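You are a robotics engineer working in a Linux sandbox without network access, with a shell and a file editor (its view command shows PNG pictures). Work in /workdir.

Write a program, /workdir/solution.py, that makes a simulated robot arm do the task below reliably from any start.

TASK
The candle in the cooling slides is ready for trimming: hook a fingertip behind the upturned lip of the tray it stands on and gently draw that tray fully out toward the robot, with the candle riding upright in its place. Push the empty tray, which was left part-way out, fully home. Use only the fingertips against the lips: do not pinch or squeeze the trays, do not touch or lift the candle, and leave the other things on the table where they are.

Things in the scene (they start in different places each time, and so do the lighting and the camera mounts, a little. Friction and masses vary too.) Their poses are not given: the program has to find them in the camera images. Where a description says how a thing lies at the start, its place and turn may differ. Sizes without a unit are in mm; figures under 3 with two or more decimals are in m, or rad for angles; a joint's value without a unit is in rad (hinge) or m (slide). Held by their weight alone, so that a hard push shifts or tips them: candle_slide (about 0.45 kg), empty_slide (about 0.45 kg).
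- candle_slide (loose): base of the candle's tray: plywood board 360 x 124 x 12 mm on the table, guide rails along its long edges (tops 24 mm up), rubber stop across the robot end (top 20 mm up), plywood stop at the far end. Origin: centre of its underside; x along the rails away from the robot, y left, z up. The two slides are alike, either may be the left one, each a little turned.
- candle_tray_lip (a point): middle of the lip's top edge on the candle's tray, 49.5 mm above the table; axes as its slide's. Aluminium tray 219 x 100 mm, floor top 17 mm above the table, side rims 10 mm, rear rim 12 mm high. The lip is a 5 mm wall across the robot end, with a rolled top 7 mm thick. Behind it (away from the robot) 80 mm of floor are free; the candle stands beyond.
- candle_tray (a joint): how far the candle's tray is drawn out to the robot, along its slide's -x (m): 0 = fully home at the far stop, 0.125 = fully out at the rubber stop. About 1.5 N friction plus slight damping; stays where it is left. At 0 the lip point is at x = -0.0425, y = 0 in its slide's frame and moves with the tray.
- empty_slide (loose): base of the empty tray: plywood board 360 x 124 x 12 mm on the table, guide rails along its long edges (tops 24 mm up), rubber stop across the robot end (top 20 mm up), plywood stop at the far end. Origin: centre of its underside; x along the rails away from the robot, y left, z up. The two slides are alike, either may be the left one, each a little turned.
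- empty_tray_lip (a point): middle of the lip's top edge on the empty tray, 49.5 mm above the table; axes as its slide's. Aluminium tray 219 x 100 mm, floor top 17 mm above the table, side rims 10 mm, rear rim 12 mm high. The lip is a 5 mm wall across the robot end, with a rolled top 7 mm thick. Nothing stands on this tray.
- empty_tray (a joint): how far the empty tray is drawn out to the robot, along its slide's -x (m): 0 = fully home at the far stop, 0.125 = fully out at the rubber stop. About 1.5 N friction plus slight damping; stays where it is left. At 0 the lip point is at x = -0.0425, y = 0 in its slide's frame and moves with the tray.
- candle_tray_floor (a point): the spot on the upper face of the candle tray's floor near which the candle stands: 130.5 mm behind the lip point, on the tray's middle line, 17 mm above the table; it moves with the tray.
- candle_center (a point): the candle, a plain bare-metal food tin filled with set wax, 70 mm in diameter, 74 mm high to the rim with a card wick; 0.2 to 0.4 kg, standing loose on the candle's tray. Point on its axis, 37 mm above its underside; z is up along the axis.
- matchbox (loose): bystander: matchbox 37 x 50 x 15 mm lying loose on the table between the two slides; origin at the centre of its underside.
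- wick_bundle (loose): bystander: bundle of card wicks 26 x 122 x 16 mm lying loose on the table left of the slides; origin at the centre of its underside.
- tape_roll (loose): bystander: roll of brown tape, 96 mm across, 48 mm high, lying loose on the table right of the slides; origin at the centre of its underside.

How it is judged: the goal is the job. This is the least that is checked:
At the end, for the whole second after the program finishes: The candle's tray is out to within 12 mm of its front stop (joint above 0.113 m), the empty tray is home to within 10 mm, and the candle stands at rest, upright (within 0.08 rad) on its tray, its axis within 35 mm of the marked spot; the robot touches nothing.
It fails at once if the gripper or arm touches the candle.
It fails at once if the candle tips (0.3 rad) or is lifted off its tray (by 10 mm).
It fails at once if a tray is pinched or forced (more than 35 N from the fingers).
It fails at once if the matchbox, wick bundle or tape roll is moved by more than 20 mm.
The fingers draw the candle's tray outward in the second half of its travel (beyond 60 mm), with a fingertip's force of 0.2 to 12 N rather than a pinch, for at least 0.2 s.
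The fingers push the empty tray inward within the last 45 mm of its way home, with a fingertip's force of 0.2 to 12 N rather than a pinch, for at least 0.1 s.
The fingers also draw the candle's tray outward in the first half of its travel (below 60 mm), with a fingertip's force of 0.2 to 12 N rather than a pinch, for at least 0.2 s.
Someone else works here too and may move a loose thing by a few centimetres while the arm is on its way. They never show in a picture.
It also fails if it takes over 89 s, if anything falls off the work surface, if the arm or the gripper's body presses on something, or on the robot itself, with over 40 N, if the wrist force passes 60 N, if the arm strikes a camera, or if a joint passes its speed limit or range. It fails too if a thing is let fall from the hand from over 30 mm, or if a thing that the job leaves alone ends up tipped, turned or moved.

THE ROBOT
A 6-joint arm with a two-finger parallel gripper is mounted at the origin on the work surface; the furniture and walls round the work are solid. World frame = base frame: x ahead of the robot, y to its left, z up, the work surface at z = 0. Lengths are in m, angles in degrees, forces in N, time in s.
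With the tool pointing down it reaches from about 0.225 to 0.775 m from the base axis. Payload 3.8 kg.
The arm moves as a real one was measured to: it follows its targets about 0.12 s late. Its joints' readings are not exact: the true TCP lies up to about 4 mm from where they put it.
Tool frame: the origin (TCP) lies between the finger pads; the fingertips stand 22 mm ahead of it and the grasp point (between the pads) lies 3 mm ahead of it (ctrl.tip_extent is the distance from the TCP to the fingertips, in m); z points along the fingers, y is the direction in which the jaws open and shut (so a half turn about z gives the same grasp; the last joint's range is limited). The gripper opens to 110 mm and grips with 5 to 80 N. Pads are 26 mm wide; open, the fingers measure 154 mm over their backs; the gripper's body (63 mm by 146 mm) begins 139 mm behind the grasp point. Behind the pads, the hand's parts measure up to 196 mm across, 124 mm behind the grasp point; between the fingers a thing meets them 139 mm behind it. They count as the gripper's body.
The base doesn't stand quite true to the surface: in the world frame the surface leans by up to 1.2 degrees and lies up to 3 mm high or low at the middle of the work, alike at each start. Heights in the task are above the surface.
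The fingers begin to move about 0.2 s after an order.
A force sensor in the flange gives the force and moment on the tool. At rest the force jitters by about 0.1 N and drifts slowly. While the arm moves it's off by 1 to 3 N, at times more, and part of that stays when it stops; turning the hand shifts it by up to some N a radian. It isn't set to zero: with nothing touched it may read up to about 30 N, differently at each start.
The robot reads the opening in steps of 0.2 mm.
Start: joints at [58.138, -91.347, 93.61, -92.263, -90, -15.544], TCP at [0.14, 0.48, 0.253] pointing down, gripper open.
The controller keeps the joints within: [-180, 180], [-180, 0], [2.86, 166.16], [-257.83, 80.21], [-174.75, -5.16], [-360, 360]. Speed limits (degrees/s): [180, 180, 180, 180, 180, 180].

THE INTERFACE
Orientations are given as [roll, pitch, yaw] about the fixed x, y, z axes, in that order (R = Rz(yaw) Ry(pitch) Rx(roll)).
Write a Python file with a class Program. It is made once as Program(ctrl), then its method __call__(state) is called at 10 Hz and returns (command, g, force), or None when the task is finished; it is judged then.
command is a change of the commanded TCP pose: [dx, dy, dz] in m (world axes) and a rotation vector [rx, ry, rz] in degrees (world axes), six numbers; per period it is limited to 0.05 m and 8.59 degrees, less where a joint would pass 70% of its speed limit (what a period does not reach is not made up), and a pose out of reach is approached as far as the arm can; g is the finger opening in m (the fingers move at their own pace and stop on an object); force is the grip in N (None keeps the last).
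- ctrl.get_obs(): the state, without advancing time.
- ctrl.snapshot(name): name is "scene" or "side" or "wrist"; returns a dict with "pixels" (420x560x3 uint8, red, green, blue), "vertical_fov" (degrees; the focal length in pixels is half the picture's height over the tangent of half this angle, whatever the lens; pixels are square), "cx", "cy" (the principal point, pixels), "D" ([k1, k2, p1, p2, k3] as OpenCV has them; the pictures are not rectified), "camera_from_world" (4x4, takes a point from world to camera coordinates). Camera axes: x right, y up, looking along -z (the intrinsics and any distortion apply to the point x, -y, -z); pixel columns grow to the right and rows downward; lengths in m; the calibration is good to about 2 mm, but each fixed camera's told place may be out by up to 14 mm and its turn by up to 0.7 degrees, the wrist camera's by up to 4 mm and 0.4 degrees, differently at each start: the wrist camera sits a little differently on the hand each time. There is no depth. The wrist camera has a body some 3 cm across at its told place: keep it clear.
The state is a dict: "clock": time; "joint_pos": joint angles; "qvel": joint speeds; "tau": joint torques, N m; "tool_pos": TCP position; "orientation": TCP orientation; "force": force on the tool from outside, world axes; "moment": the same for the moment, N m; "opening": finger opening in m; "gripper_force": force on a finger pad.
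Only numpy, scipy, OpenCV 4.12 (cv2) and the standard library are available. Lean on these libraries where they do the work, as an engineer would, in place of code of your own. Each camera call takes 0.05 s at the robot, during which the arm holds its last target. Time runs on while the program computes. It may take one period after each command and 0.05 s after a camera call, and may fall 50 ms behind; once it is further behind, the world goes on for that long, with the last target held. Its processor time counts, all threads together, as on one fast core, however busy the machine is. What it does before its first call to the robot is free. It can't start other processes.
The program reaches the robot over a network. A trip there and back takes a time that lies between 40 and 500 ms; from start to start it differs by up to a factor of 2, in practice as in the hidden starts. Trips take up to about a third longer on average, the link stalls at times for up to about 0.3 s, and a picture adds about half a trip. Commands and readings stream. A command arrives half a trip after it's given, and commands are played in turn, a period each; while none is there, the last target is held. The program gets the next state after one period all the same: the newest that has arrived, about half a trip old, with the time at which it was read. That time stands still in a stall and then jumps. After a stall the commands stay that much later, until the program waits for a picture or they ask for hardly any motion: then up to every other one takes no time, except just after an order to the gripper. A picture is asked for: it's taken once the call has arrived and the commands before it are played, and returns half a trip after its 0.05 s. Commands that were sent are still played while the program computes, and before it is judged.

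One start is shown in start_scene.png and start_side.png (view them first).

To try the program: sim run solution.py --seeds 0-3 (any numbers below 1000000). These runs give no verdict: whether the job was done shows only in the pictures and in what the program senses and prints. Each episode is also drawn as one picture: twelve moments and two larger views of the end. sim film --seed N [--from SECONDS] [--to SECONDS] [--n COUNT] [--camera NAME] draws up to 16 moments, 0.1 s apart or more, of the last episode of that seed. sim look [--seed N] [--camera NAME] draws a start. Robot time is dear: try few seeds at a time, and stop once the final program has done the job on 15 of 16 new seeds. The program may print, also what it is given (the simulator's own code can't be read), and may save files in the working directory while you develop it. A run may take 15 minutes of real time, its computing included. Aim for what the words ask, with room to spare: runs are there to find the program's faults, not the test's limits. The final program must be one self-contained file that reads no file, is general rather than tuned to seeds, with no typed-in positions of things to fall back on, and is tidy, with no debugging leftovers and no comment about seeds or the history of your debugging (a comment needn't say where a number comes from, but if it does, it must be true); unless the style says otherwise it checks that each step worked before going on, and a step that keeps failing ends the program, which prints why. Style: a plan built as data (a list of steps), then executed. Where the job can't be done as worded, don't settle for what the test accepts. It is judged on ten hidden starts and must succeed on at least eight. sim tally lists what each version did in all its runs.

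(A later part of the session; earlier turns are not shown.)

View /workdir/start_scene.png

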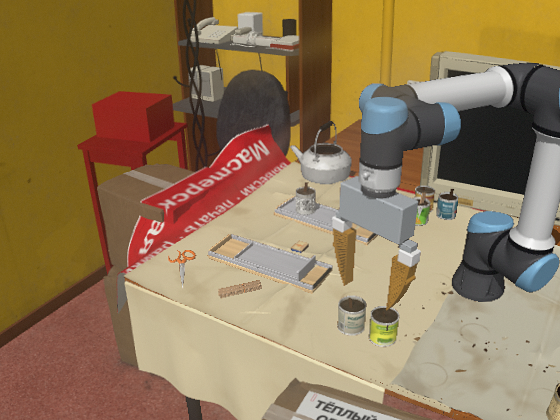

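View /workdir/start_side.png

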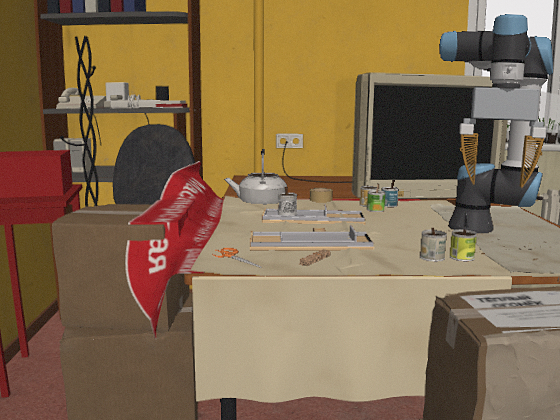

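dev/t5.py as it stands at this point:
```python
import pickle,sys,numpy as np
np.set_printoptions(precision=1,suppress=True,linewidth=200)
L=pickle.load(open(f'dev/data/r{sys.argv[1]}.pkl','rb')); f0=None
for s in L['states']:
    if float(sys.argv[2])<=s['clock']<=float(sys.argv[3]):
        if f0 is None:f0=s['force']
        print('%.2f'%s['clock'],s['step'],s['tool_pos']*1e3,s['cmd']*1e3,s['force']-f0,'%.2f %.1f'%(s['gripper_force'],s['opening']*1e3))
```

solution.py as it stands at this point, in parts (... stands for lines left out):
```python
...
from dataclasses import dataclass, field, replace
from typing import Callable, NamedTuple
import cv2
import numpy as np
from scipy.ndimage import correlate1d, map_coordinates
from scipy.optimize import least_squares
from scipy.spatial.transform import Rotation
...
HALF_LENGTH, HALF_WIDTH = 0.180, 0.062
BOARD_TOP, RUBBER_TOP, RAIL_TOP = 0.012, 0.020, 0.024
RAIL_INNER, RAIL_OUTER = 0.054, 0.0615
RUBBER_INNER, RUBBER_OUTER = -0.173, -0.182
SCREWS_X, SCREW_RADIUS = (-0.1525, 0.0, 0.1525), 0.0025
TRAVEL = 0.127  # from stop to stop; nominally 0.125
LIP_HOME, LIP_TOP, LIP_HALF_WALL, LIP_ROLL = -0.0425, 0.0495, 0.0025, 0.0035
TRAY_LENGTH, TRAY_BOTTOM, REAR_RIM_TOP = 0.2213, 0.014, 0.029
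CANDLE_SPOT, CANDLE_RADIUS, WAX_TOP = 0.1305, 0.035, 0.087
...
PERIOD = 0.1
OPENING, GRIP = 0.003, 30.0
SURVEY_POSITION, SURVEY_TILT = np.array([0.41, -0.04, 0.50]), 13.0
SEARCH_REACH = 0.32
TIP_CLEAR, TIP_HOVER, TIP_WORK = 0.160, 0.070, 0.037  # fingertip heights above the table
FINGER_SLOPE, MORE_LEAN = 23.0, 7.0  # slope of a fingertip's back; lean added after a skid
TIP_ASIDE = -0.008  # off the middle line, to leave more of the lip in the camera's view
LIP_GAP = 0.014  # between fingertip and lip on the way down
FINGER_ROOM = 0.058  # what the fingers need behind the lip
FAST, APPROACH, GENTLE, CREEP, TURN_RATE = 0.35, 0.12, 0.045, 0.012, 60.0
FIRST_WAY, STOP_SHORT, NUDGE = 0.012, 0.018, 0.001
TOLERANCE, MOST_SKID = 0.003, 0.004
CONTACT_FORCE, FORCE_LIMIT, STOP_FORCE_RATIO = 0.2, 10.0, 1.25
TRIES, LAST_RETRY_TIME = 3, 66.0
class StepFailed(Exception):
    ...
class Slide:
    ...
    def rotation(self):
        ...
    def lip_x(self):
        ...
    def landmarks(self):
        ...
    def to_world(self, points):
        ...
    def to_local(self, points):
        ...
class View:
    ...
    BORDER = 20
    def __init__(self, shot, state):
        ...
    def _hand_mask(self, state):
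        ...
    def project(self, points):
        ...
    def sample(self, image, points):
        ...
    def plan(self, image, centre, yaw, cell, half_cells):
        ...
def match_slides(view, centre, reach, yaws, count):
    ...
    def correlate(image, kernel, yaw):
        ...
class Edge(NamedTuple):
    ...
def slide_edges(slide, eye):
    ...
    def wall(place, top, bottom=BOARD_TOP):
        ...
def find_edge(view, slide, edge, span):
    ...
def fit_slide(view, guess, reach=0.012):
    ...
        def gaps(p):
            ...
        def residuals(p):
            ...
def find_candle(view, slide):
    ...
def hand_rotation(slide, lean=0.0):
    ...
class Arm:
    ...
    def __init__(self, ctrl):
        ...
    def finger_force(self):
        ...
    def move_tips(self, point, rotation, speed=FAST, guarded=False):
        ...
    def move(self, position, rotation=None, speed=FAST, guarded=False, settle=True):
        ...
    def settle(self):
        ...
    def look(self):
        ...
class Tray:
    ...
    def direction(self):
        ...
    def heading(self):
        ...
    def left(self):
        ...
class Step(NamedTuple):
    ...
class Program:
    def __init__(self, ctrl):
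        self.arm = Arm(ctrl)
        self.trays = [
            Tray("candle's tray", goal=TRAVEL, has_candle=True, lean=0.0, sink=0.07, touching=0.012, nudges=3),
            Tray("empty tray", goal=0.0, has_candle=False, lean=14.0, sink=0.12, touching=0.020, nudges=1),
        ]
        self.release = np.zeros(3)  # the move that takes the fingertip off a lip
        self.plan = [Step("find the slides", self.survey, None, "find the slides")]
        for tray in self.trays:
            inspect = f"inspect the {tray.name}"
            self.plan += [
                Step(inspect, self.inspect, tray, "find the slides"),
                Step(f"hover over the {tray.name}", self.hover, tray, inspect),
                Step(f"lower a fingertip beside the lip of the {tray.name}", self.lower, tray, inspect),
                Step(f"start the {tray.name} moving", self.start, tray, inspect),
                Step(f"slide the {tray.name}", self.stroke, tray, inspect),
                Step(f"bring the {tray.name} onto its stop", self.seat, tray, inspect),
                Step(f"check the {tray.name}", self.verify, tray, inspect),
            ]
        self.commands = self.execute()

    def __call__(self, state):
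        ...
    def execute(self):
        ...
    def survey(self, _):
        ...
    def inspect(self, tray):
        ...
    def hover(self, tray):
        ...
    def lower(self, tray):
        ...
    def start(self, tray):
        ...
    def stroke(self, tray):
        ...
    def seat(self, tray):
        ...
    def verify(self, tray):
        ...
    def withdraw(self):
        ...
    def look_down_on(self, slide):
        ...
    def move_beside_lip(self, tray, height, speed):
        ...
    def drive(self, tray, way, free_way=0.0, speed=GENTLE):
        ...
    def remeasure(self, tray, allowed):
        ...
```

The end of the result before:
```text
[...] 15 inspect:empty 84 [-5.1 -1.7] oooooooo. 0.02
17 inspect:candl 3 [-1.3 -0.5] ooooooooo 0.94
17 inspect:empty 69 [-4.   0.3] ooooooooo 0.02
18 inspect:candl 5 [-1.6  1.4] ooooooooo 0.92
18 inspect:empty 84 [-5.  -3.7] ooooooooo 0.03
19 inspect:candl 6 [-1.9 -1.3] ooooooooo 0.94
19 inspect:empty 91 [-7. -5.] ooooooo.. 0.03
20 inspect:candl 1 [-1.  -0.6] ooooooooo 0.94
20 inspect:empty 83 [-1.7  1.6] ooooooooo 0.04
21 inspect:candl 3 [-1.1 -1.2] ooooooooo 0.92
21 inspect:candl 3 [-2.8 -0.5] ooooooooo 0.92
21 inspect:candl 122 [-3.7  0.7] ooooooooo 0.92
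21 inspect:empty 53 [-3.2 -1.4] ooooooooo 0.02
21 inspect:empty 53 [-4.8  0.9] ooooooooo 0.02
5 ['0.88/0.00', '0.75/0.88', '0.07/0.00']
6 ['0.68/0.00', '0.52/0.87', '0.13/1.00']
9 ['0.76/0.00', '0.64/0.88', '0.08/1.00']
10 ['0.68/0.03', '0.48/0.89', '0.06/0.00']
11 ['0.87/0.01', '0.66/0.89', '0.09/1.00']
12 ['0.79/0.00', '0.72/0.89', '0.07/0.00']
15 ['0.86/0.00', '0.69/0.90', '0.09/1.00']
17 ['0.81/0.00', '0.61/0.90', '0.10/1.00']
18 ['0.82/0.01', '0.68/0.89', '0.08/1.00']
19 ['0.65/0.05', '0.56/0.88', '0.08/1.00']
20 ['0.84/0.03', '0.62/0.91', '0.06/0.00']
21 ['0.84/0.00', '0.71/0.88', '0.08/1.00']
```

```bash
cd /workdir; sim run solution.py --seeds 100-107
```

```text
seed 100: ran (43.91 s, 0.56 s of it while the program computed)
  peaks (forces smoothed over 0.04 s; joint_speed as a share of its limit): {'wrist_N': 4.61, 'joint_speed': 0.33}
  printed:
    The candle's tray is 0.1 mm from its stop; it slid at 2.3 N and its slide shifted 1.2 mm.
    The empty tray is 1.0 mm from its stop; it slid at 3.1 N and its slide shifted 1.5 mm.
    Done: the candle's tray is out and the empty tray is home.
seed 101: ran (42.62 s, 0.53 s of it while the program computed)
  peaks (forces smoothed over 0.04 s; joint_speed as a share of its limit): {'wrist_N': 5.72, 'joint_speed': 0.34}
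  printed:
    The candle's tray is 0.2 mm from its stop; it slid at 2.1 N and its slide shifted 0.5 mm.
    The empty tray is 0.5 mm from its stop; it slid at 2.9 N and its slide shifted 1.0 mm.
    Done: the candle's tray is out and the empty tray is home.
seed 102: ran (45.65 s, 0.57 s of it while the program computed)
  peaks (forces smoothed over 0.04 s; joint_speed as a share of its limit): {'wrist_N': 11.45, 'joint_speed': 0.33}
  printed:
    The candle's tray is 0.2 mm from its stop; it slid at 2.2 N and its slide shifted 0.8 mm.
    The empty tray is 0.6 mm from its stop; it slid at 5.0 N and its slide shifted 2.8 mm.
    Done: the candle's tray is out and the empty tray is home.
seed 103: ran (43.78 s, 0.55 s of it while the program computed)
  peaks (forces smoothed over 0.04 s; joint_speed as a share of its limit): {'wrist_N': 3.77, 'joint_speed': 0.33}
  printed:
    The candle's tray is 0.2 mm from its stop; it slid at 2.2 N and its slide shifted 2.3 mm.
    The empty tray is 0.6 mm from its stop; it slid at 3.0 N and its slide shifted 1.6 mm.
    Done: the candle's tray is out and the empty tray is home.
seed 104: ran (43.57 s, 0.57 s of it while the program computed)
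  peaks (forces smoothed over 0.04 s; joint_speed as a share of its limit): {'wrist_N': 6.05, 'joint_speed': 0.33}
  printed:
    The candle's tray is 0.3 mm from its stop; it slid at 2.2 N and its slide shifted 0.4 mm.
    The empty tray is 0.9 mm from its stop; it slid at 3.5 N and its slide shifted 0.5 mm.
    Done: the candle's tray is out and the empty tray is home.
seed 105: ran (45.93 s, 0.56 s of it while the program computed)
  peaks (forces smoothed over 0.04 s; joint_speed as a share of its limit): {'wrist_N': 3.79, 'joint_speed': 0.33}
  printed:
    The candle's tray is 0.0 mm from its stop; it slid at 2.2 N and its slide shifted 0.7 mm.
    The empty tray is 0.6 mm from its stop; it slid at 3.0 N and its slide shifted 1.2 mm.
    Done: the candle's tray is out and the empty tray is home.
seed 106: ran (45.49 s, 0.53 s of it while the program computed)
  peaks (forces smoothed over 0.04 s; joint_speed as a share of its limit): {'wrist_N': 5.02, 'joint_speed': 0.33}
  printed:
    The candle's tray is 0.3 mm from its stop; it slid at 2.1 N and its slide shifted 0.7 mm.
    The empty tray is 0.7 mm from its stop; it slid at 3.2 N and its slide shifted 2.7 mm.
    Done: the candle's tray is out and the empty tray is home.
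seed 107: ran (44.14 s, 0.49 s of it while the program computed)
  peaks (forces smoothed over 0.04 s; joint_speed as a share of its limit): {'wrist_N': 8.29, 'joint_speed': 0.33}
  printed:
    The candle's tray is 0.1 mm from its stop; it slid at 2.2 N and its slide shifted 0.4 mm.
    The empty tray is 0.6 mm from its stop; it slid at 3.4 N and its slide shifted 0.4 mm.
    Done: the candle's tray is out and the empty tray is home.
seed 100 drawn, picture: /workdir/pics/film_32_100.png
seed 101 drawn, picture: /workdir/pics/film_32_101.png
seed 102 drawn, picture: /workdir/pics/film_32_102.png
seed 103 drawn, picture: /workdir/pics/film_32_103.png
seed 104 drawn, picture: /workdir/pics/film_32_104.png
seed 105 drawn, picture: /workdir/pics/film_32_105.png
seed 106 drawn, picture: /workdir/pics/film_32_106.png
seed 107 drawn, picture: /workdir/pics/film_32_107.png
8 run
```

```bash
cd /workdir; sim run dev/logged.py --seeds 102; python3 dev/t5.py 22 11.5 19 | awk 'NR%4==0'; python3 dev/t5.py 22 31 44 | grep -v ' 0.00 3'
```

View /workdir/pics/film_32_102.png

```text
seed 102: ran (45.65 s, 0.57 s of it while the program computed)
  peaks (forces smoothed over 0.04 s; joint_speed as a share of its limit): {'wrist_N': 11.45, 'joint_speed': 0.33}
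  printed:
    0.0 survey [match 0.81 [ 674. -156.] -9 0.62 [525. 109.] -3 ]3.3 inspect:candl [match 0.73 [525. 115.] -3 ]   fit [523.5 114.7  -6.2] [ 0.28 -0.34 -3.2 ] q 4.2 (exp 9.0) [(112, 112), (61, 61), (31, 31)]
    7.0 hover:candl    fit [522.4 113.9  -5.2] [ 0.58 -0.65 -3.17] q 4.1 (exp 4.2) [(66, 75), (58, 58), (15, 15)]
    9.6 lower:candl    fit [522.2 114.   -4.7] [ 0.75 -0.65 -3.14] q 4.1 (exp 4.1) [(59, 60), (52, 55), (14, 14)]
    11.7 start:candl    fit [522.4 114.   -5. ] [ 0.85 -0.59 -3.15] q 19.3 (exp 16.1) [(55, 55), (43, 46), (12, 12)]
    13.7 stroke:candl    fit [523.6 114.1  -4. ] [ 0.87 -0.56 -3.24] q 110.7 (exp 109.0) [(30, 30), (27, 27), (12, 12)]
    17.8 seat:candl 22.5 verify:candl    fit [522.6 114.8  -6.1] [ 0.8  -0.61 -3.24] q 127.2 (exp 128.0) [(110, 110), (30, 30), (31, 31)]
    The candle's tray is 0.2 mm from its stop; it slid at 2.2 N and its slide shifted 0.8 mm.
    25.1 inspect:empty [match 0.78 [ 680. -151.] -9 ]   fit [ 676.6 -152.1   -9. ] [ 0.34 -0.41 -9.34] q 88.7 (exp 99.0) [(108, 108), (61, 61), (62, 62)]
    27.5 hover:empty    fit [ 676.  -152.5   -7.1] [ 0.38 -0.37 -9.21] q 88.7 (exp 88.7) [(27, 27), (24, 24), (17, 17)]
    30.6 lower:empty    fit [ 675.9 -152.5   -6.7] [ 0.4  -0.36 -9.17] q 88.8 (exp 88.7) [(25, 25), (19, 19), (13, 13)]
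    32.6 start:empty    fit [ 675.8 -152.4   -6.7] [ 0.45 -0.4  -9.18] q 75.2 (exp 76.8) [(29, 29), (26, 26), (11, 11)]
    34.4 stroke:empty    fit [ 675.3 -152.4   -7. ] [ 0.7  -0.47 -9.21] q 19.1 (exp 18.0) [(43, 44), (37, 37), (11, 11)]
    38.0 seat:empty 41.2 verify:empty    fit [ 679.4 -152.5   -8.9] [ 0.75 -0.45 -9.33] q 0.6 (exp 0.0) [(114, 114), (61, 61), (31, 31)]
    The empty tray is 0.6 mm from its stop; it slid at 5.0 N and its slide shifted 2.8 mm.
    Done: the candle's tray is out and the empty tray is home.
    log 22 max finger 8.10
seed 102 drawn, picture: /workdir/pics/film_33_102.png
1 run
12.40 start:candl [501.  106.7  53.5] [498.  106.9  53.3] [-0.4 -0.4  0.5] 0.00 3.0
12.83 start:candl [499.5 106.8  53.4] [482.1 107.8  52. ] [-0.3 -0.8  0.6] 0.00 3.0
13.20 start:candl [487.  107.5  52.5] [475.8 108.1  51.5] [1.6 0.2 1.7] 0.95 3.0
13.63 start:candl [476.2 108.1  51.7] [475.8 108.1  51.5] [0.7 0.  1.5] 0.87 3.0
14.48 stroke:candl [476.1 108.1  51.7] [472.3 108.3  51.2] [ 1.2 -0.1  1.4] 0.88 3.0
14.85 stroke:candl [474.5 108.2  51.5] [462.3 108.9  50.4] [ 1.7 -0.8  1.8] 0.95 3.0
15.27 stroke:candl [466.4 108.7  50.9] [447.4 109.7  49.2] [ 1.4 -0.3  2. ] 1.26 3.0
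15.65 stroke:candl [453.6 109.4  49.9] [430.2 110.7  47.8] [ 1.7 -0.3  2.2] 1.16 3.0
16.08 stroke:candl [435.4 110.4  48.4] [413.2 111.6  46.4] [ 1.5 -0.7  2. ] 1.10 3.0
16.49 stroke:candl [417.8 111.4  47. ] [399.4 112.4  45.3] [ 1.4 -0.8  2.5] 1.08 3.0
16.89 stroke:candl [403.1 112.2  45.9] [390.9 112.9  44.6] [ 2.  -1.1  3.3] 1.34 3.0
17.27 stroke:candl [393.4 112.7  45.1] [388.9 113.   44.5] [ 1.4 -0.6  2.2] 1.12 3.0
17.70 stroke:candl [389.4 113.   44.7] [388.9 113.   44.5] [ 1.5 -0.4  2. ] 1.09 3.0
18.58 seat:candl [389.3 113.   44.7] [387.5 113.1  44.4] [ 1.7 -0.5  2.3] 1.10 3.0
18.94 seat:candl [388.4 113.   44.6] [383.9 113.3  44.1] [ 1.7 -0.5  2.3] 1.10 3.0
33.79 start:empty [ 527.7 -136.8   48.9] [ 540.2 -138.8   47.5] [-1.2  0.1  0. ] 0.54 3.0
33.90 start:empty [ 531.4 -137.4   48.6] [ 540.2 -138.8   47.5] [-2.5  0.7  3.3] 1.71 3.0
33.98 start:empty [ 534.1 -137.9   48.4] [ 540.2 -138.8   47.5] [-2.4  0.1  3. ] 1.75 3.0
34.09 start:empty [ 537.1 -138.4   48. ] [ 540.2 -138.8   47.5] [-2.3 -0.3  3.2] 1.68 3.0
34.21 start:empty [ 539.2 -138.7   47.7] [ 540.2 -138.8   47.5] [-2.   0.4  3.1] 1.61 3.0
34.31 start:empty [ 540.  -138.9   47.7] [ 540.2 -138.8   47.5] [-2.4  0.2  2.9] 1.57 3.0
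34.41 stroke:empty [ 540.1 -138.9   47.6] [ 540.6 -138.9   47.4] [-2.2  0.3  2.9] 1.59 3.0
34.97 stroke:empty [ 540.2 -138.9   47.6] [ 541.6 -139.1   47.3] [-2.3  0.2  2.8] 1.57 3.0
35.06 stroke:empty [ 540.2 -138.9   47.7] [ 543.3 -139.3   47.1] [-2.2  0.3  2.5] 1.57 3.0
35.13 stroke:empty [ 540.2 -138.9   47.6] [ 545.7 -139.7   46.8] [-2.4  0.2  2.9] 1.57 3.0
35.23 stroke:empty [ 540.3 -138.9   47.7] [ 548.6 -140.2   46.5] [-2.4  0.1  2.9] 1.60 3.0
35.36 stroke:empty [ 540.8 -139.    47.6] [ 552.  -140.7   46.1] [-2.5 -0.3  3.5] 1.76 3.0
35.47 stroke:empty [ 542.1 -139.2   47.4] [ 555.7 -141.3   45.7] [-2.4  0.1  3.3] 1.65 3.0
35.56 stroke:empty [ 543.8 -139.4   47.2] [ 559.8 -142.    45.2] [-2.2  0.5  3. ] 1.67 3.0
35.65 stroke:empty [ 546.  -139.8   47. ] [ 564.  -142.7   44.7] [-2.2  0.1  3.5] 1.69 3.0
35.70 stroke:empty [ 547.3 -140.    46.9] [ 568.3 -143.3   44.2] [-2.   0.7  3.5] 1.70 3.0
35.86 stroke:empty [ 552.6 -140.9   46.3] [ 572.5 -144.    43.8] [-2.4  1.   2.5] 1.67 3.0
35.96 stroke:empty [ 556.3 -141.5   45.8] [ 576.6 -144.7   43.3] [-2.6  0.8  2.4] 1.63 3.0
36.02 stroke:empty [ 559.  -141.9   45.5] [ 580.3 -145.3   42.9] [-2.9  0.7  2.2] 1.57 3.0
36.15 stroke:empty [ 564.2 -142.7   44.9] [ 583.7 -145.8   42.5] [-3.2  1.   2.5] 1.41 3.0
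36.27 stroke:empty [ 569.1 -143.5   44.3] [ 586.6 -146.3   42.1] [-3.   0.7  1.6] 1.24 3.0
36.36 stroke:empty [ 572.9 -144.1   43.8] [ 589.  -146.7   41.9] [-4.1  0.8  1.1] 1.14 3.0
36.46 stroke:empty [ 576.9 -144.7   43.3] [ 590.7 -146.9   41.7] [-2.1  0.4  2.1] 1.07 3.0
36.57 stroke:empty [ 580.9 -145.4   42.9] [ 591.7 -147.1   41.6] [-2.7  0.6  3.3] 1.72 3.0
36.62 stroke:empty [ 583.  -145.8   42.8] [ 592.1 -147.2   41.5] [-2.4  0.2  4.2] 1.96 3.0
36.77 stroke:empty [ 587.1 -146.5   42.5] [ 592.1 -147.2   41.5] [-3.   0.4  6.1] 2.52 3.0
36.86 stroke:empty [ 589.2 -146.8   42.4] [ 592.1 -147.2   41.5] [-2.6  0.6  6.8] 2.78 3.0
36.96 stroke:empty [ 590.9 -147.1   42.2] [ 592.1 -147.2   41.5] [-2.1  0.8  7.7] 2.98 3.0
37.05 stroke:empty [ 591.8 -147.2   42.2] [ 592.1 -147.2   41.5] [-2.5  1.4  8.3] 3.07 3.0
37.16 stroke:empty [ 592.3 -147.3   42.2] [ 592.1 -147.2   41.5] [-2.5  0.9  8.1] 3.10 3.0
37.25 stroke:empty [ 592.3 -147.3   42.2] [ 592.1 -147.2   41.5] [-2.3  0.9  8.3] 3.10 3.0
37.36 stroke:empty [ 592.3 -147.3   42.2] [ 592.1 -147.2   41.5] [-2.6  1.1  8. ] 3.09 3.0
37.41 stroke:empty [ 592.3 -147.3   42.2] [ 592.1 -147.2   41.5] [-2.5  1.   7.8] 3.09 3.0
37.53 stroke:empty [ 592.3 -147.3   42.2] [ 592.1 -147.2   41.5] [-2.2  1.   7.9] 3.09 3.0
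37.65 stroke:empty [ 592.3 -147.3   42.2] [ 592.1 -147.2   41.5] [-2.6  0.9  7.8] 3.09 3.0
37.74 stroke:empty [ 592.4 -147.3   42.2] [ 592.1 -147.2   41.5] [-2.3  1.   7.9] 3.09 3.0
37.84 stroke:empty [ 592.3 -147.3   42.2] [ 592.1 -147.2   41.5] [-2.4  0.8  8. ] 3.09 3.0
37.96 seat:empty [ 592.3 -147.4   42.2] [ 592.2 -147.2   41.5] [-2.6  0.9  8.1] 3.09 3.0
38.47 seat:empty [ 592.3 -147.3   42.2] [ 592.4 -147.2   41.5] [-2.3  1.   7.9] 3.09 3.0
38.59 seat:empty [ 592.3 -147.3   42.2] [ 592.7 -147.3   41.4] [-2.5  1.   7.8] 3.09 3.0
38.68 seat:empty [ 592.3 -147.3   42.2] [ 593.2 -147.4   41.4] [-2.4  1.3  7.9] 3.09 3.0
38.78 seat:empty [ 592.4 -147.4   42.2] [ 593.9 -147.5   41.3] [-2.5  1.1  7.8] 3.10 3.0
38.89 seat:empty [ 592.5 -147.4   42.2] [ 594.6 -147.6   41.2] [-2.3  0.8  8. ] 3.13 3.0
38.98 seat:empty [ 592.8 -147.4   42.1] [ 595.5 -147.7   41.1] [-2.4  0.8  8.1] 3.16 3.0
39.08 seat:empty [ 593.1 -147.5   42.2] [ 596.4 -147.9   41. ] [-2.8  0.7  8.2] 3.22 3.0
39.17 seat:empty [ 593.6 -147.6   42.1] [ 597.4 -148.    40.9] [-2.5  0.4  8.8] 3.28 3.0
39.27 seat:empty [ 594.2 -147.6   42.1] [ 598.5 -148.2   40.8] [-2.5  0.2  8.7] 3.38 3.0
39.37 seat:empty [ 594.9 -147.7   42. ] [ 599.6 -148.4   40.7] [-2.7  0.7  9.5] 3.47 3.0
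39.48 seat:empty [ 595.9 -147.9   41.9] [ 600.7 -148.6   40.5] [-2.8  0.8  9.9] 3.61 3.0
39.55 seat:empty [ 596.6 -148.    41.9] [ 601.9 -148.7   40.4] [-2.7  1.  10.4] 3.70 3.0
39.67 seat:empty [ 597.9 -148.2   41.8] [ 603.  -148.9   40.3] [-2.8  1.3 11. ] 3.88 3.0
39.75 seat:empty [ 598.7 -148.4   41.7] [ 604.1 -149.1   40.2] [-2.3  1.4 11.2] 3.99 3.0
39.79 seat:empty [ 599.2 -148.5   41.7] [ 605.1 -149.3   40.1] [-2.5  1.  11.4] 4.05 3.0
39.98 seat:empty [ 600.8 -148.6   40.8] [ 606.  -149.4   39.9] [-2.3  0.2  2.9] 1.52 3.0
40.08 seat:empty [ 601.6 -148.7   40.6] [ 606.9 -149.5   39.8] [-2.4  0.2  2.8] 1.49 3.0
40.18 seat:empty [ 602.1 -148.8   40.6] [ 607.6 -149.7   39.8] [-2.4  0.8  3. ] 1.60 3.0
40.28 seat:empty [ 603.1 -149.    40.5] [ 608.2 -149.8   39.7] [-3.   0.5  2.7] 1.51 3.0
40.37 seat:empty [ 603.9 -149.1   40.4] [ 608.7 -149.8   39.6] [-2.3  1.   3.3] 1.53 3.0
40.48 seat:empty [ 605.  -149.3   40.3] [ 609.1 -149.9   39.6] [-2.5  1.3  3.1] 1.52 3.0
40.55 seat:empty [ 605.7 -149.4   40.2] [ 609.3 -149.9   39.6] [-2.8  0.7  2.5] 1.52 3.0
40.67 seat:empty [ 606.7 -149.6   40.1] [ 609.4 -149.9   39.6] [-4.1  1.   3.4] 2.43 3.0
40.78 seat:empty [ 607.4 -149.7   40. ] [ 609.4 -149.9   39.6] [-4.2  1.1  4.6] 2.62 3.0
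40.87 seat:empty [ 608.  -149.8   40. ] [ 609.4 -149.9   39.6] [-4.4  1.4  4.9] 2.78 3.0
40.98 seat:empty [ 608.5 -149.8   40. ] [ 609.4 -149.9   39.6] [-4.   1.   5.3] 2.95 3.0
41.07 seat:empty [ 608.9 -149.9   39.9] [ 609.4 -149.9   39.6] [-4.3  1.1  5.4] 3.07 3.0
41.16 verify:empty [ 609.1 -150.    39.9] [ 608.2 -149.8   39.7] [-4.6  0.9  5.7] 3.13 3.0
41.28 verify:empty [ 609.2 -150.    40. ] [ 605.  -149.2   40.1] [-4.6  0.7  5.6] 3.15 3.0
41.38 verify:empty [ 609.2 -150.    39.9] [ 601.1 -148.6   40.5] [-4.8  0.9  5.4] 3.14 3.0
41.49 verify:empty [ 609.3 -150.    39.9] [ 597.9 -148.1   40.9] [-4.7  0.7  5.6] 3.14 3.0
41.56 verify:empty [ 609.1 -150.    39.9] [ 596.7 -147.9   41. ] [-3.4  0.4  5. ] 2.59 3.0
41.63 verify:empty [ 608.6 -149.9   40. ] [ 596.7 -147.9   44.5] [-0.7  0.2  0.8] 0.55 3.0
```

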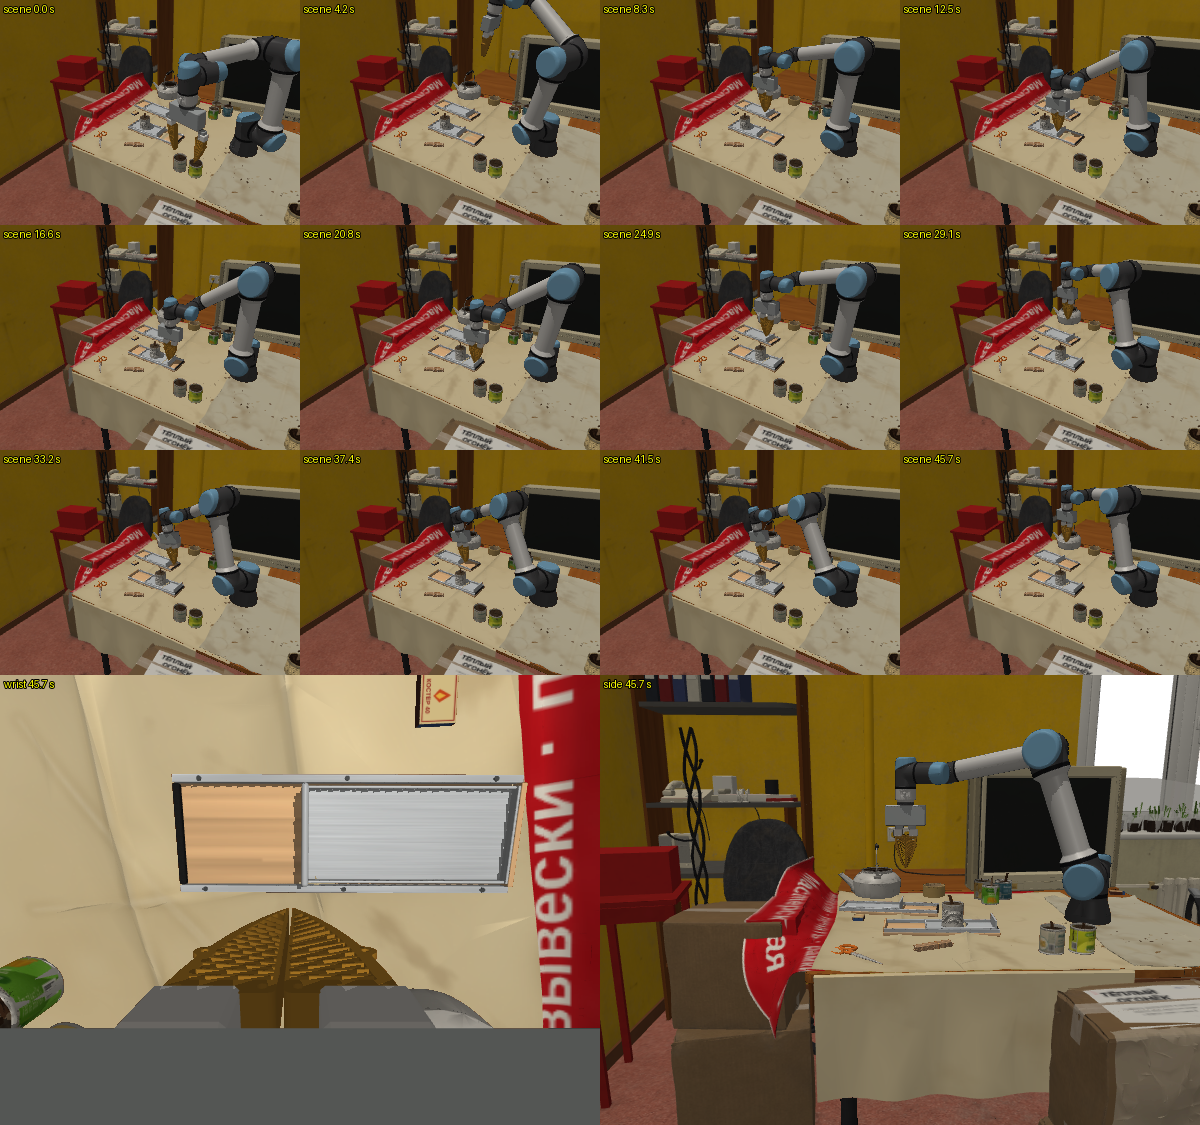

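```bash
cd /workdir; sed -i 's/lean=0.0, sink=0.07,/lean=0.0, sink=0.06,/; s/lean=14.0, sink=0.12,/lean=16.0, sink=0.07,/' solution.py; python3 dev/mk.py; sim run dev/logged.py --seeds 2,102 | grep -v -e hover -e lower -e drawn; for k in 23 24; do python3 dev/t5.py $k 30 44 | grep -v ' 0.00 3' | awk 'NR%4==0'; done
```

```text
seed 2: ran (44.24 s, 0.51 s of it while the program computed)
  peaks (forces smoothed over 0.04 s; joint_speed as a share of its limit): {'wrist_N': 4.73, 'joint_speed': 0.34}
  printed:
    0.0 survey [match 0.87 [ 601. -181.] -21 0.66 [548. 178.] -6 ]3.3 inspect:candl [match 0.70 [554. 177.] -6 ]   fit [552.  178.8  -2.1] [ 0.37 -0.2  -7.03] q 5.0 (exp 9.0) [(112, 112), (61, 61), (31, 31)]
    11.4 start:candl    fit [550.9 178.2  -0.4] [ 0.83 -0.5  -6.98] q 17.8 (exp 16.9) [(55, 55), (44, 46), (11, 11)]
    13.3 stroke:candl    fit [551.9 177.7   0.4] [ 0.83 -0.45 -6.99] q 110.7 (exp 109.0) [(30, 30), (27, 27), (11, 11)]
    17.5 seat:candl 22.7 verify:candl    fit [550.6 179.   -1.8] [ 0.82 -0.64 -7.08] q 127.3 (exp 129.0) [(112, 112), (30, 30), (31, 31)]
    The candle's tray is 0.3 mm from its stop; it slid at 2.2 N and its slide shifted 1.4 mm.
    25.2 inspect:empty [match 0.85 [ 609. -184.] -21 ]   fit [ 607.4 -182.4   -7.6] [  0.36  -0.1  -21.19] q 65.9 (exp 72.0) [(106, 106), (61, 61), (62, 62)]
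    32.9 start:empty    fit [ 606.2 -182.7   -6. ] [  0.6   -0.17 -21.03] q 51.3 (exp 54.1) [(35, 35), (31, 31), (11, 11)]
    34.8 stroke:empty    fit [ 605.9 -182.3   -6.1] [  0.84  -0.23 -21.06] q 17.1 (exp 18.0) [(43, 44), (38, 38), (11, 11)]
    36.9 seat:empty 39.9 verify:empty    fit [ 608.2 -182.4   -7.3] [  0.82  -0.11 -21.13] q 0.7 (exp 0.0) [(114, 114), (61, 61), (31, 31)]
    The empty tray is 0.7 mm from its stop; it slid at 3.4 N and its slide shifted 0.8 mm.
    Done: the candle's tray is out and the empty tray is home.
    log 24 max finger 4.59
seed 102: ran (44.58 s, 0.56 s of it while the program computed)
  peaks (forces smoothed over 0.04 s; joint_speed as a share of its limit): {'wrist_N': 10.24, 'joint_speed': 0.35}
  printed:
    0.0 survey [match 0.81 [ 674. -156.] -9 0.62 [525. 109.] -3 ]3.3 inspect:candl [match 0.73 [525. 115.] -3 ]   fit [523.5 114.7  -6.2] [ 0.28 -0.34 -3.2 ] q 4.2 (exp 9.0) [(112, 112), (61, 61), (31, 31)]
    11.7 start:candl    fit [522.6 114.   -4.5] [ 0.8  -0.66 -3.16] q 19.5 (exp 16.1) [(55, 55), (44, 46), (12, 12)]
    13.7 stroke:candl    fit [523.6 114.1  -4. ] [ 0.8  -0.61 -3.24] q 110.0 (exp 109.0) [(30, 30), (28, 29), (12, 12)]
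    17.9 seat:candl 21.8 verify:candl    fit [523.  114.6  -6.1] [ 0.82 -0.67 -3.15] q 127.1 (exp 127.0) [(110, 110), (30, 30), (31, 31)]
    The candle's tray is 0.1 mm from its stop; it slid at 2.3 N and its slide shifted 0.4 mm.
    24.2 inspect:empty [match 0.78 [ 680. -151.] -9 ]   fit [ 676.6 -152.1   -9. ] [ 0.36 -0.39 -9.34] q 88.7 (exp 99.0) [(108, 108), (61, 61), (62, 62)]
    31.7 start:empty    fit [ 675.6 -152.3   -6.8] [ 0.51 -0.42 -9.18] q 74.2 (exp 76.8) [(29, 29), (26, 26), (11, 11)]
    33.5 stroke:empty    fit [ 674.6 -152.3   -7.2] [ 0.74 -0.5  -9.23] q 17.5 (exp 18.0) [(43, 44), (37, 37), (11, 11)]
    36.3 seat:empty 40.0 verify:empty    fit [ 677.6 -152.2   -9.1] [ 0.79 -0.36 -9.31] q 0.9 (exp -1.0) [(114, 114), (61, 61), (31, 31)]
    The empty tray is 0.9 mm from its stop; it slid at 3.2 N and its slide shifted 0.9 mm.
    Done: the candle's tray is out and the empty tray is home.
    log 23 max finger 5.33
2 run
33.18 start:empty [ 538.3 -138.6   48.9] [ 541.4 -139.1   48.4] [-1.4  0.2  3.6] 1.82 3.0
34.05 stroke:empty [ 541.4 -139.2   48.7] [ 542.8 -139.3   48.3] [-2.4 -0.3  3.4] 1.69 3.0
34.45 stroke:empty [ 542.2 -139.3   48.6] [ 553.3 -141.    47.7] [-1.9  0.1  3.6] 1.84 3.0
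34.87 stroke:empty [ 549.9 -140.5   48.1] [ 569.9 -143.7   46.6] [-2.1  0.1  3.6] 1.85 3.0
35.23 stroke:empty [ 564.  -142.8   47.2] [ 585.5 -146.2   45.6] [-3.1  0.4  3.7] 1.82 3.0
35.66 stroke:empty [ 581.5 -145.6   46.1] [ 593.6 -147.5   45.1] [-2.   0.   2.9] 1.53 3.0
36.03 stroke:empty [ 591.7 -147.2   45.4] [ 594.  -147.5   45.1] [-2.4  0.5  1.6] 1.22 3.0
36.95 seat:empty [ 593.9 -147.5   45.3] [ 594.7 -147.7   45.1] [-1.9  0.   2.3] 1.21 3.0
37.36 seat:empty [ 594.4 -147.6   45.2] [ 597.7 -148.2   44.9] [-2.2  0.6  1.6] 1.19 3.0
37.73 seat:empty [ 596.8 -148.    45. ] [ 602.2 -148.9   44.6] [-2.2  0.2  1.6] 1.21 3.0
38.13 seat:empty [ 601.  -148.7   44.7] [ 606.6 -149.6   44.3] [-1.5  0.1  1.1] 0.74 3.0
38.53 seat:empty [ 605.5 -149.4   44.5] [ 609.6 -150.1   44.1] [-2.7  0.5  1.7] 1.20 3.0
38.94 seat:empty [ 608.9 -150.    44.3] [ 610.4 -150.2   44.1] [-1.7  0.4  2.1] 1.39 3.0
39.33 seat:empty [ 610.2 -150.2   44.3] [ 610.7 -150.2   44.1] [-2.8 -0.3  3.6] 1.82 3.0
39.73 seat:empty [ 610.3 -150.2   44.3] [ 611.3 -150.3   44. ] [-3.2  0.2  3.5] 2.00 3.0
40.15 verify:empty [ 611.2 -150.4   44.3] [ 606.8 -149.6   44.3] [-2.3  0.1  3.9] 1.89 3.0
40.52 verify:empty [ 610.5 -150.4   44.3] [ 598.2 -148.2   49. ] [-0.9  0.3  2.7] 1.02 3.0
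34.59 start:empty [ 498.3 -150.2   50. ] [ 499.3 -150.6   49.8] [-2.2  2.2  3.8] 1.68 3.0
35.46 stroke:empty [ 499.2 -150.6   50. ] [ 503.6 -152.3   49.5] [-2.7  1.4  3.7] 1.62 3.0
35.82 stroke:empty [ 501.3 -151.4   49.8] [ 517.8 -157.7   48.4] [-2.1  1.8  4.7] 1.80 3.0
36.26 stroke:empty [ 514.6 -156.5   48.9] [ 528.2 -161.7   47.7] [-2.8  1.9  4.3] 1.80 3.0
36.64 stroke:empty [ 526.4 -161.    48. ] [ 528.7 -161.9   47.7] [-2.2  1.2  3.9] 1.68 3.0
37.48 seat:empty [ 528.6 -161.9   47.8] [ 529.4 -162.2   47.6] [-1.7  1.6  3.9] 1.61 3.0
37.84 seat:empty [ 528.9 -162.    47.8] [ 532.1 -163.2   47.4] [-1.7  1.2  4.1] 1.65 3.0
38.30 seat:empty [ 530.3 -162.6   47.8] [ 536.2 -164.8   47.1] [-2.4  1.3  4.1] 1.76 3.0
38.69 seat:empty [ 533.7 -163.8   47.5] [ 540.3 -166.4   46.8] [-2.1  1.7  3.8] 1.58 3.0
39.07 seat:empty [ 537.7 -165.4   47.2] [ 543.1 -167.5   46.6] [-2.   1.9  3.7] 1.56 3.0
39.48 seat:empty [ 541.6 -166.9   47. ] [ 543.8 -167.7   46.6] [-2.2  1.1  3.9] 1.73 3.0
39.89 verify:empty [ 543.5 -167.6   46.8] [ 542.6 -167.3   46.7] [-3.2  1.9  4.3] 2.27 3.0
```

```bash
cd /workdir; sim run solution.py --seeds 200-207 | grep -v drawn
```

```text
seed 200: ran (43.59 s, 0.55 s of it while the program computed)
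  peaks (forces smoothed over 0.04 s; joint_speed as a share of its limit): {'wrist_N': 4.73, 'joint_speed': 0.33}
  printed:
    The candle's tray is 0.0 mm from its stop; it slid at 2.1 N and its slide shifted 0.7 mm.
    The empty tray is 0.6 mm from its stop; it slid at 3.5 N and its slide shifted 1.6 mm.
    Done: the candle's tray is out and the empty tray is home.
seed 201: ran (45.31 s, 0.47 s of it while the program computed)
  peaks (forces smoothed over 0.04 s; joint_speed as a share of its limit): {'wrist_N': 4.08, 'joint_speed': 0.33}
  printed:
    The candle's tray is 0.0 mm from its stop; it slid at 2.2 N and its slide shifted 0.5 mm.
    The empty tray is 0.6 mm from its stop; it slid at 3.4 N and its slide shifted 1.7 mm.
    Done: the candle's tray is out and the empty tray is home.
seed 202: ran (43.45 s, 0.55 s of it while the program computed)
  peaks (forces smoothed over 0.04 s; joint_speed as a share of its limit): {'wrist_N': 4.03, 'joint_speed': 0.33}
  printed:
    The candle's tray is 0.0 mm from its stop; it slid at 2.2 N and its slide shifted 0.4 mm.
    The empty tray is 0.7 mm from its stop; it slid at 3.2 N and its slide shifted 2.1 mm.
    Done: the candle's tray is out and the empty tray is home.
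seed 203: ran (43.33 s, 0.55 s of it while the program computed)
  peaks (forces smoothed over 0.04 s; joint_speed as a share of its limit): {'wrist_N': 4.07, 'joint_speed': 0.33}
  printed:
    The candle's tray is 0.0 mm from its stop; it slid at 2.3 N and its slide shifted 0.3 mm.
    The empty tray is 0.7 mm from its stop; it slid at 2.7 N and its slide shifted 2.2 mm.
    Done: the candle's tray is out and the empty tray is home.
seed 204: ran (46.08 s, 0.48 s of it while the program computed)
  peaks (forces smoothed over 0.04 s; joint_speed as a share of its limit): {'wrist_N': 4.76, 'joint_speed': 0.33}
  printed:
    The candle's tray is 0.2 mm from its stop; it slid at 2.1 N and its slide shifted 2.5 mm.
    The empty tray is 0.6 mm from its stop; it slid at 3.4 N and its slide shifted 0.8 mm.
    Done: the candle's tray is out and the empty tray is home.
seed 205: ran (42.16 s, 0.56 s of it while the program computed)
  peaks (forces smoothed over 0.04 s; joint_speed as a share of its limit): {'wrist_N': 6.37, 'joint_speed': 0.33}
  printed:
    The candle's tray is 0.3 mm from its stop; it slid at 2.1 N and its slide shifted 0.3 mm.
    The empty tray is 0.7 mm from its stop; it slid at 3.6 N and its slide shifted 0.7 mm.
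    Done: the candle's tray is out and the empty tray is home.
seed 206: ran (43.94 s, 0.53 s of it while the program computed)
  peaks (forces smoothed over 0.04 s; joint_speed as a share of its limit): {'wrist_N': 4.22, 'joint_speed': 0.33}
  printed:
    The candle's tray is 0.1 mm from its stop; it slid at 2.1 N and its slide shifted 0.4 mm.
    The empty tray is 0.6 mm from its stop; it slid at 3.4 N and its slide shifted 1.7 mm.
    Done: the candle's tray is out and the empty tray is home.
seed 207: ran (42.07 s, 0.53 s of it while the program computed)
  peaks (forces smoothed over 0.04 s; joint_speed as a share of its limit): {'wrist_N': 5.9, 'joint_speed': 0.33}
  printed:
    The candle's tray is 0.1 mm from its stop; it slid at 2.2 N and its slide shifted 0.4 mm.
    The empty tray is 0.7 mm from its stop; it slid at 3.5 N and its slide shifted 0.8 mm.
    Done: the candle's tray is out and the empty tray is home.
8 run
```

```bash
cd /workdir; sim run solution.py --seeds 208-215 | grep -v drawn; sim tally | tail -8; grep -n -i -e debug -e seed -e pickle solution.py; python3 - <<'E'
import cv2,glob,numpy as np,os
im=[]
for s in range(200,216):
    f=max(glob.glob(f'pics/film_*_{s}.png'),key=os.path.getmtime); a=cv2.imread(f)
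    im.append(cv2.resize(a[675+170:675+340,600+170:600+500],None,fx=1.45,fy=1.45,interpolation=cv2.INTER_CUBIC))
cv2.imwrite('dev/v.png',np.vstack([np.hstack(im[i:i+4]) for i in range(0,16,4)]))
E
```

View /workdir/dev/v.png

```text
seed 208: ran (45.35 s, 0.42 s of it while the program computed)
  peaks (forces smoothed over 0.04 s; joint_speed as a share of its limit): {'wrist_N': 6.69, 'joint_speed': 0.33}
  printed:
    The candle's tray is 0.1 mm from its stop; it slid at 2.2 N and its slide shifted 0.5 mm.
    The empty tray is 0.7 mm from its stop; it slid at 3.8 N and its slide shifted 0.6 mm.
    Done: the candle's tray is out and the empty tray is home.
seed 209: ran (42.66 s, 0.53 s of it while the program computed)
  peaks (forces smoothed over 0.04 s; joint_speed as a share of its limit): {'wrist_N': 6.63, 'joint_speed': 0.35}
  printed:
    The candle's tray is 0.1 mm from its stop; it slid at 2.1 N and its slide shifted 0.4 mm.
    The empty tray is 0.9 mm from its stop; it slid at 3.7 N and its slide shifted 0.7 mm.
    Done: the candle's tray is out and the empty tray is home.
seed 210: ran (47.8 s, 0.57 s of it while the program computed)
  peaks (forces smoothed over 0.04 s; joint_speed as a share of its limit): {'wrist_N': 4.47, 'joint_speed': 0.37}
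  printed:
    The candle's tray is 0.1 mm from its stop; it slid at 2.1 N and its slide shifted 0.9 mm.
    The empty tray is 0.4 mm from its stop; it slid at 3.3 N and its slide shifted 1.6 mm.
    Done: the candle's tray is out and the empty tray is home.
seed 211: ran (45.53 s, 0.54 s of it while the program computed)
  peaks (forces smoothed over 0.04 s; joint_speed as a share of its limit): {'wrist_N': 5.44, 'joint_speed': 0.33}
  printed:
    The candle's tray is 0.1 mm from its stop; it slid at 2.2 N and its slide shifted 1.0 mm.
    The empty tray is 0.9 mm from its stop; it slid at 3.5 N and its slide shifted 0.6 mm.
    Done: the candle's tray is out and the empty tray is home.
seed 212: ran (42.49 s, 0.59 s of it while the program computed)
  peaks (forces smoothed over 0.04 s; joint_speed as a share of its limit): {'wrist_N': 5.57, 'joint_speed': 0.34}
  printed:
    The candle's tray is 0.2 mm from its stop; it slid at 2.0 N and its slide shifted 0.8 mm.
    The empty tray is 0.5 mm from its stop; it slid at 3.5 N and its slide shifted 1.0 mm.
    Done: the candle's tray is out and the empty tray is home.
seed 213: ran (44.33 s, 0.53 s of it while the program computed)
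  peaks (forces smoothed over 0.04 s; joint_speed as a share of its limit): {'wrist_N': 6.44, 'joint_speed': 0.34}
  printed:
    The candle's tray is 0.4 mm from its stop; it slid at 2.4 N and its slide shifted 0.6 mm.
    The empty tray is 0.4 mm from its stop; it slid at 4.0 N and its slide shifted 0.5 mm.
    Done: the candle's tray is out and the empty tray is home.
seed 214: ran (48.42 s, 0.47 s of it while the program computed)
  peaks (forces smoothed over 0.04 s; joint_speed as a share of its limit): {'wrist_N': 5.23, 'joint_speed': 0.33}
  printed:
    The candle's tray is 0.3 mm from its stop; it slid at 2.1 N and its slide shifted 2.8 mm.
    The empty tray is 0.2 mm from its stop; it slid at 3.5 N and its slide shifted 0.4 mm.
    Done: the candle's tray is out and the empty tray is home.
seed 215: ran (43.55 s, 0.57 s of it while the program computed)
  peaks (forces smoothed over 0.04 s; joint_speed as a share of its limit): {'wrist_N': 4.07, 'joint_speed': 0.33}
  printed:
    The candle's tray is 0.0 mm from its stop; it slid at 2.1 N and its slide shifted 0.6 mm.
    The empty tray is 0.8 mm from its stop; it slid at 3.1 N and its slide shifted 1.7 mm.
    Done: the candle's tray is out and the empty tray is home.
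8 run
version 7, dev/logged.py: 2 runs, on seeds 2,6; peak wrist force 3 N, highest fall 0 mm, largest shift of a thing to be left alone 0 mm
version 8, dev/logged.py: 2 runs, on seeds 2,6; peak wrist force 6 N, highest fall 0 mm, largest shift of a thing to be left alone 0 mm
version 9, dev/logged.py: 4 runs, on seeds 7-10; peak wrist force 8 N, highest fall 0 mm, largest shift of a thing to be left alone 0 mm
version 10, dev/inject.py: 1 runs, on seeds 11; peak wrist force 4 N, highest fall 0 mm, largest shift of a thing to be left alone 0 mm
version 11, solution.py: 8 runs, on seeds 100-107; peak wrist force 11 N, highest fall 0 mm, largest shift of a thing to be left alone 0 mm
version 12, dev/logged.py: 1 runs, on seeds 102; peak wrist force 11 N, highest fall 0 mm, largest shift of a thing to be left alone 0 mm
version 13, dev/logged.py: 2 runs, on seeds 2,102; peak wrist force 10 N, highest fall 0 mm, largest shift of a thing to be left alone 0 mm
version 14, solution.py as it stands: 16 runs, on seeds 200-215; peak wrist force 7 N, highest fall 0 mm, largest shift of a thing to be left alone 0 mm
```

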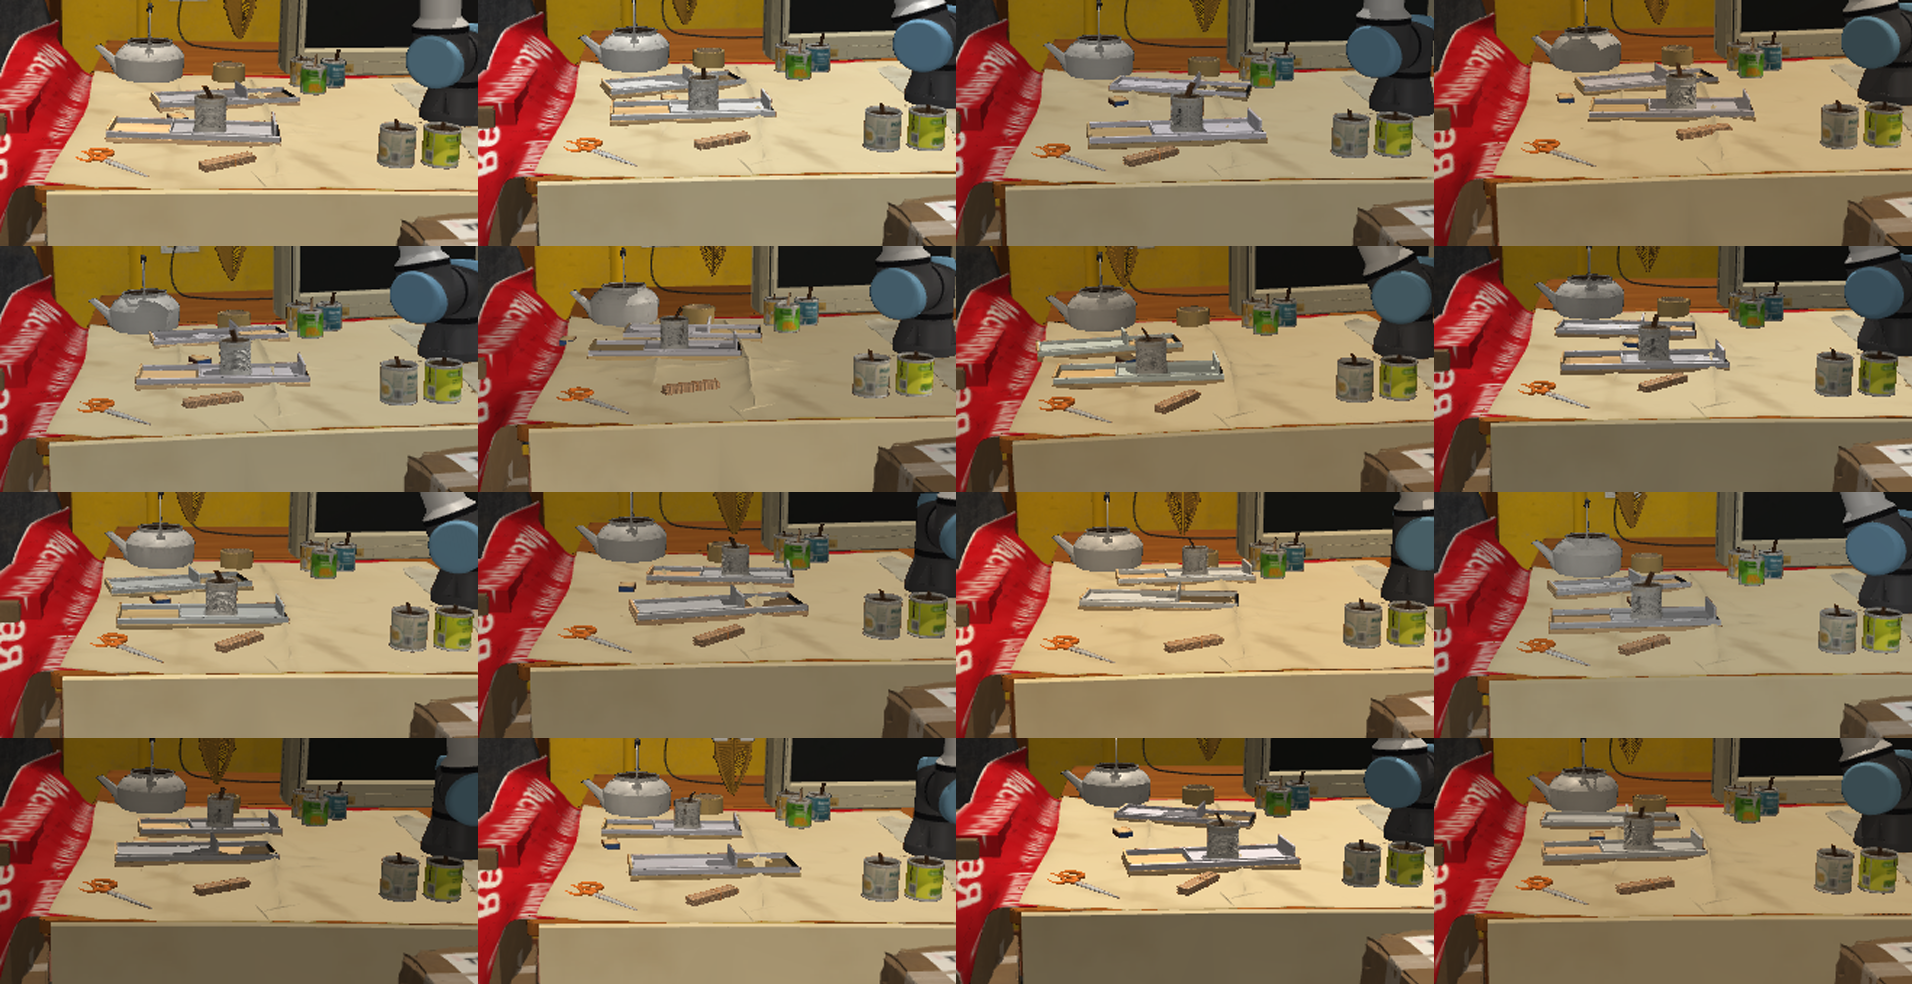

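```bash
cd /workdir; sim tally
```

```text
versions 1-2: 5 runs
version 3, dev/logged.py: 2 runs, on seeds 0-1; peak wrist force 33 N, highest fall 0 mm, largest shift of a thing to be left alone 0 mm
version 4, dev/logged.py: 2 runs, on seeds 1-2; peak wrist force 4 N, highest fall 0 mm, largest shift of a thing to be left alone 0 mm
version 5, dev/logged.py: 4 runs, on seeds 2-5; peak wrist force 3 N, highest fall 0 mm, largest shift of a thing to be left alone 0 mm
version 6, dev/logged.py: 2 runs, on seeds 2,4; peak wrist force 4 N, highest fall 0 mm, largest shift of a thing to be left alone 0 mm
version 7, dev/logged.py: 2 runs, on seeds 2,6; peak wrist force 3 N, highest fall 0 mm, largest shift of a thing to be left alone 0 mm
version 8, dev/logged.py: 2 runs, on seeds 2,6; peak wrist force 6 N, highest fall 0 mm, largest shift of a thing to be left alone 0 mm
version 9, dev/logged.py: 4 runs, on seeds 7-10; peak wrist force 8 N, highest fall 0 mm, largest shift of a thing to be left alone 0 mm
version 10, dev/inject.py: 1 runs, on seeds 11; peak wrist force 4 N, highest fall 0 mm, largest shift of a thing to be left alone 0 mm
version 11, solution.py: 8 runs, on seeds 100-107; peak wrist force 11 N, highest fall 0 mm, largest shift of a thing to be left alone 0 mm
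version 12, dev/logged.py: 1 runs, on seeds 102; peak wrist force 11 N, highest fall 0 mm, largest shift of a thing to be left alone 0 mm
version 13, dev/logged.py: 2 runs, on seeds 2,102; peak wrist force 10 N, highest fall 0 mm, largest shift of a thing to be left alone 0 mm
version 14, solution.py as it stands: 16 runs, on seeds 200-215; peak wrist force 7 N, highest fall 0 mm, largest shift of a thing to be left alone 0 mm
```

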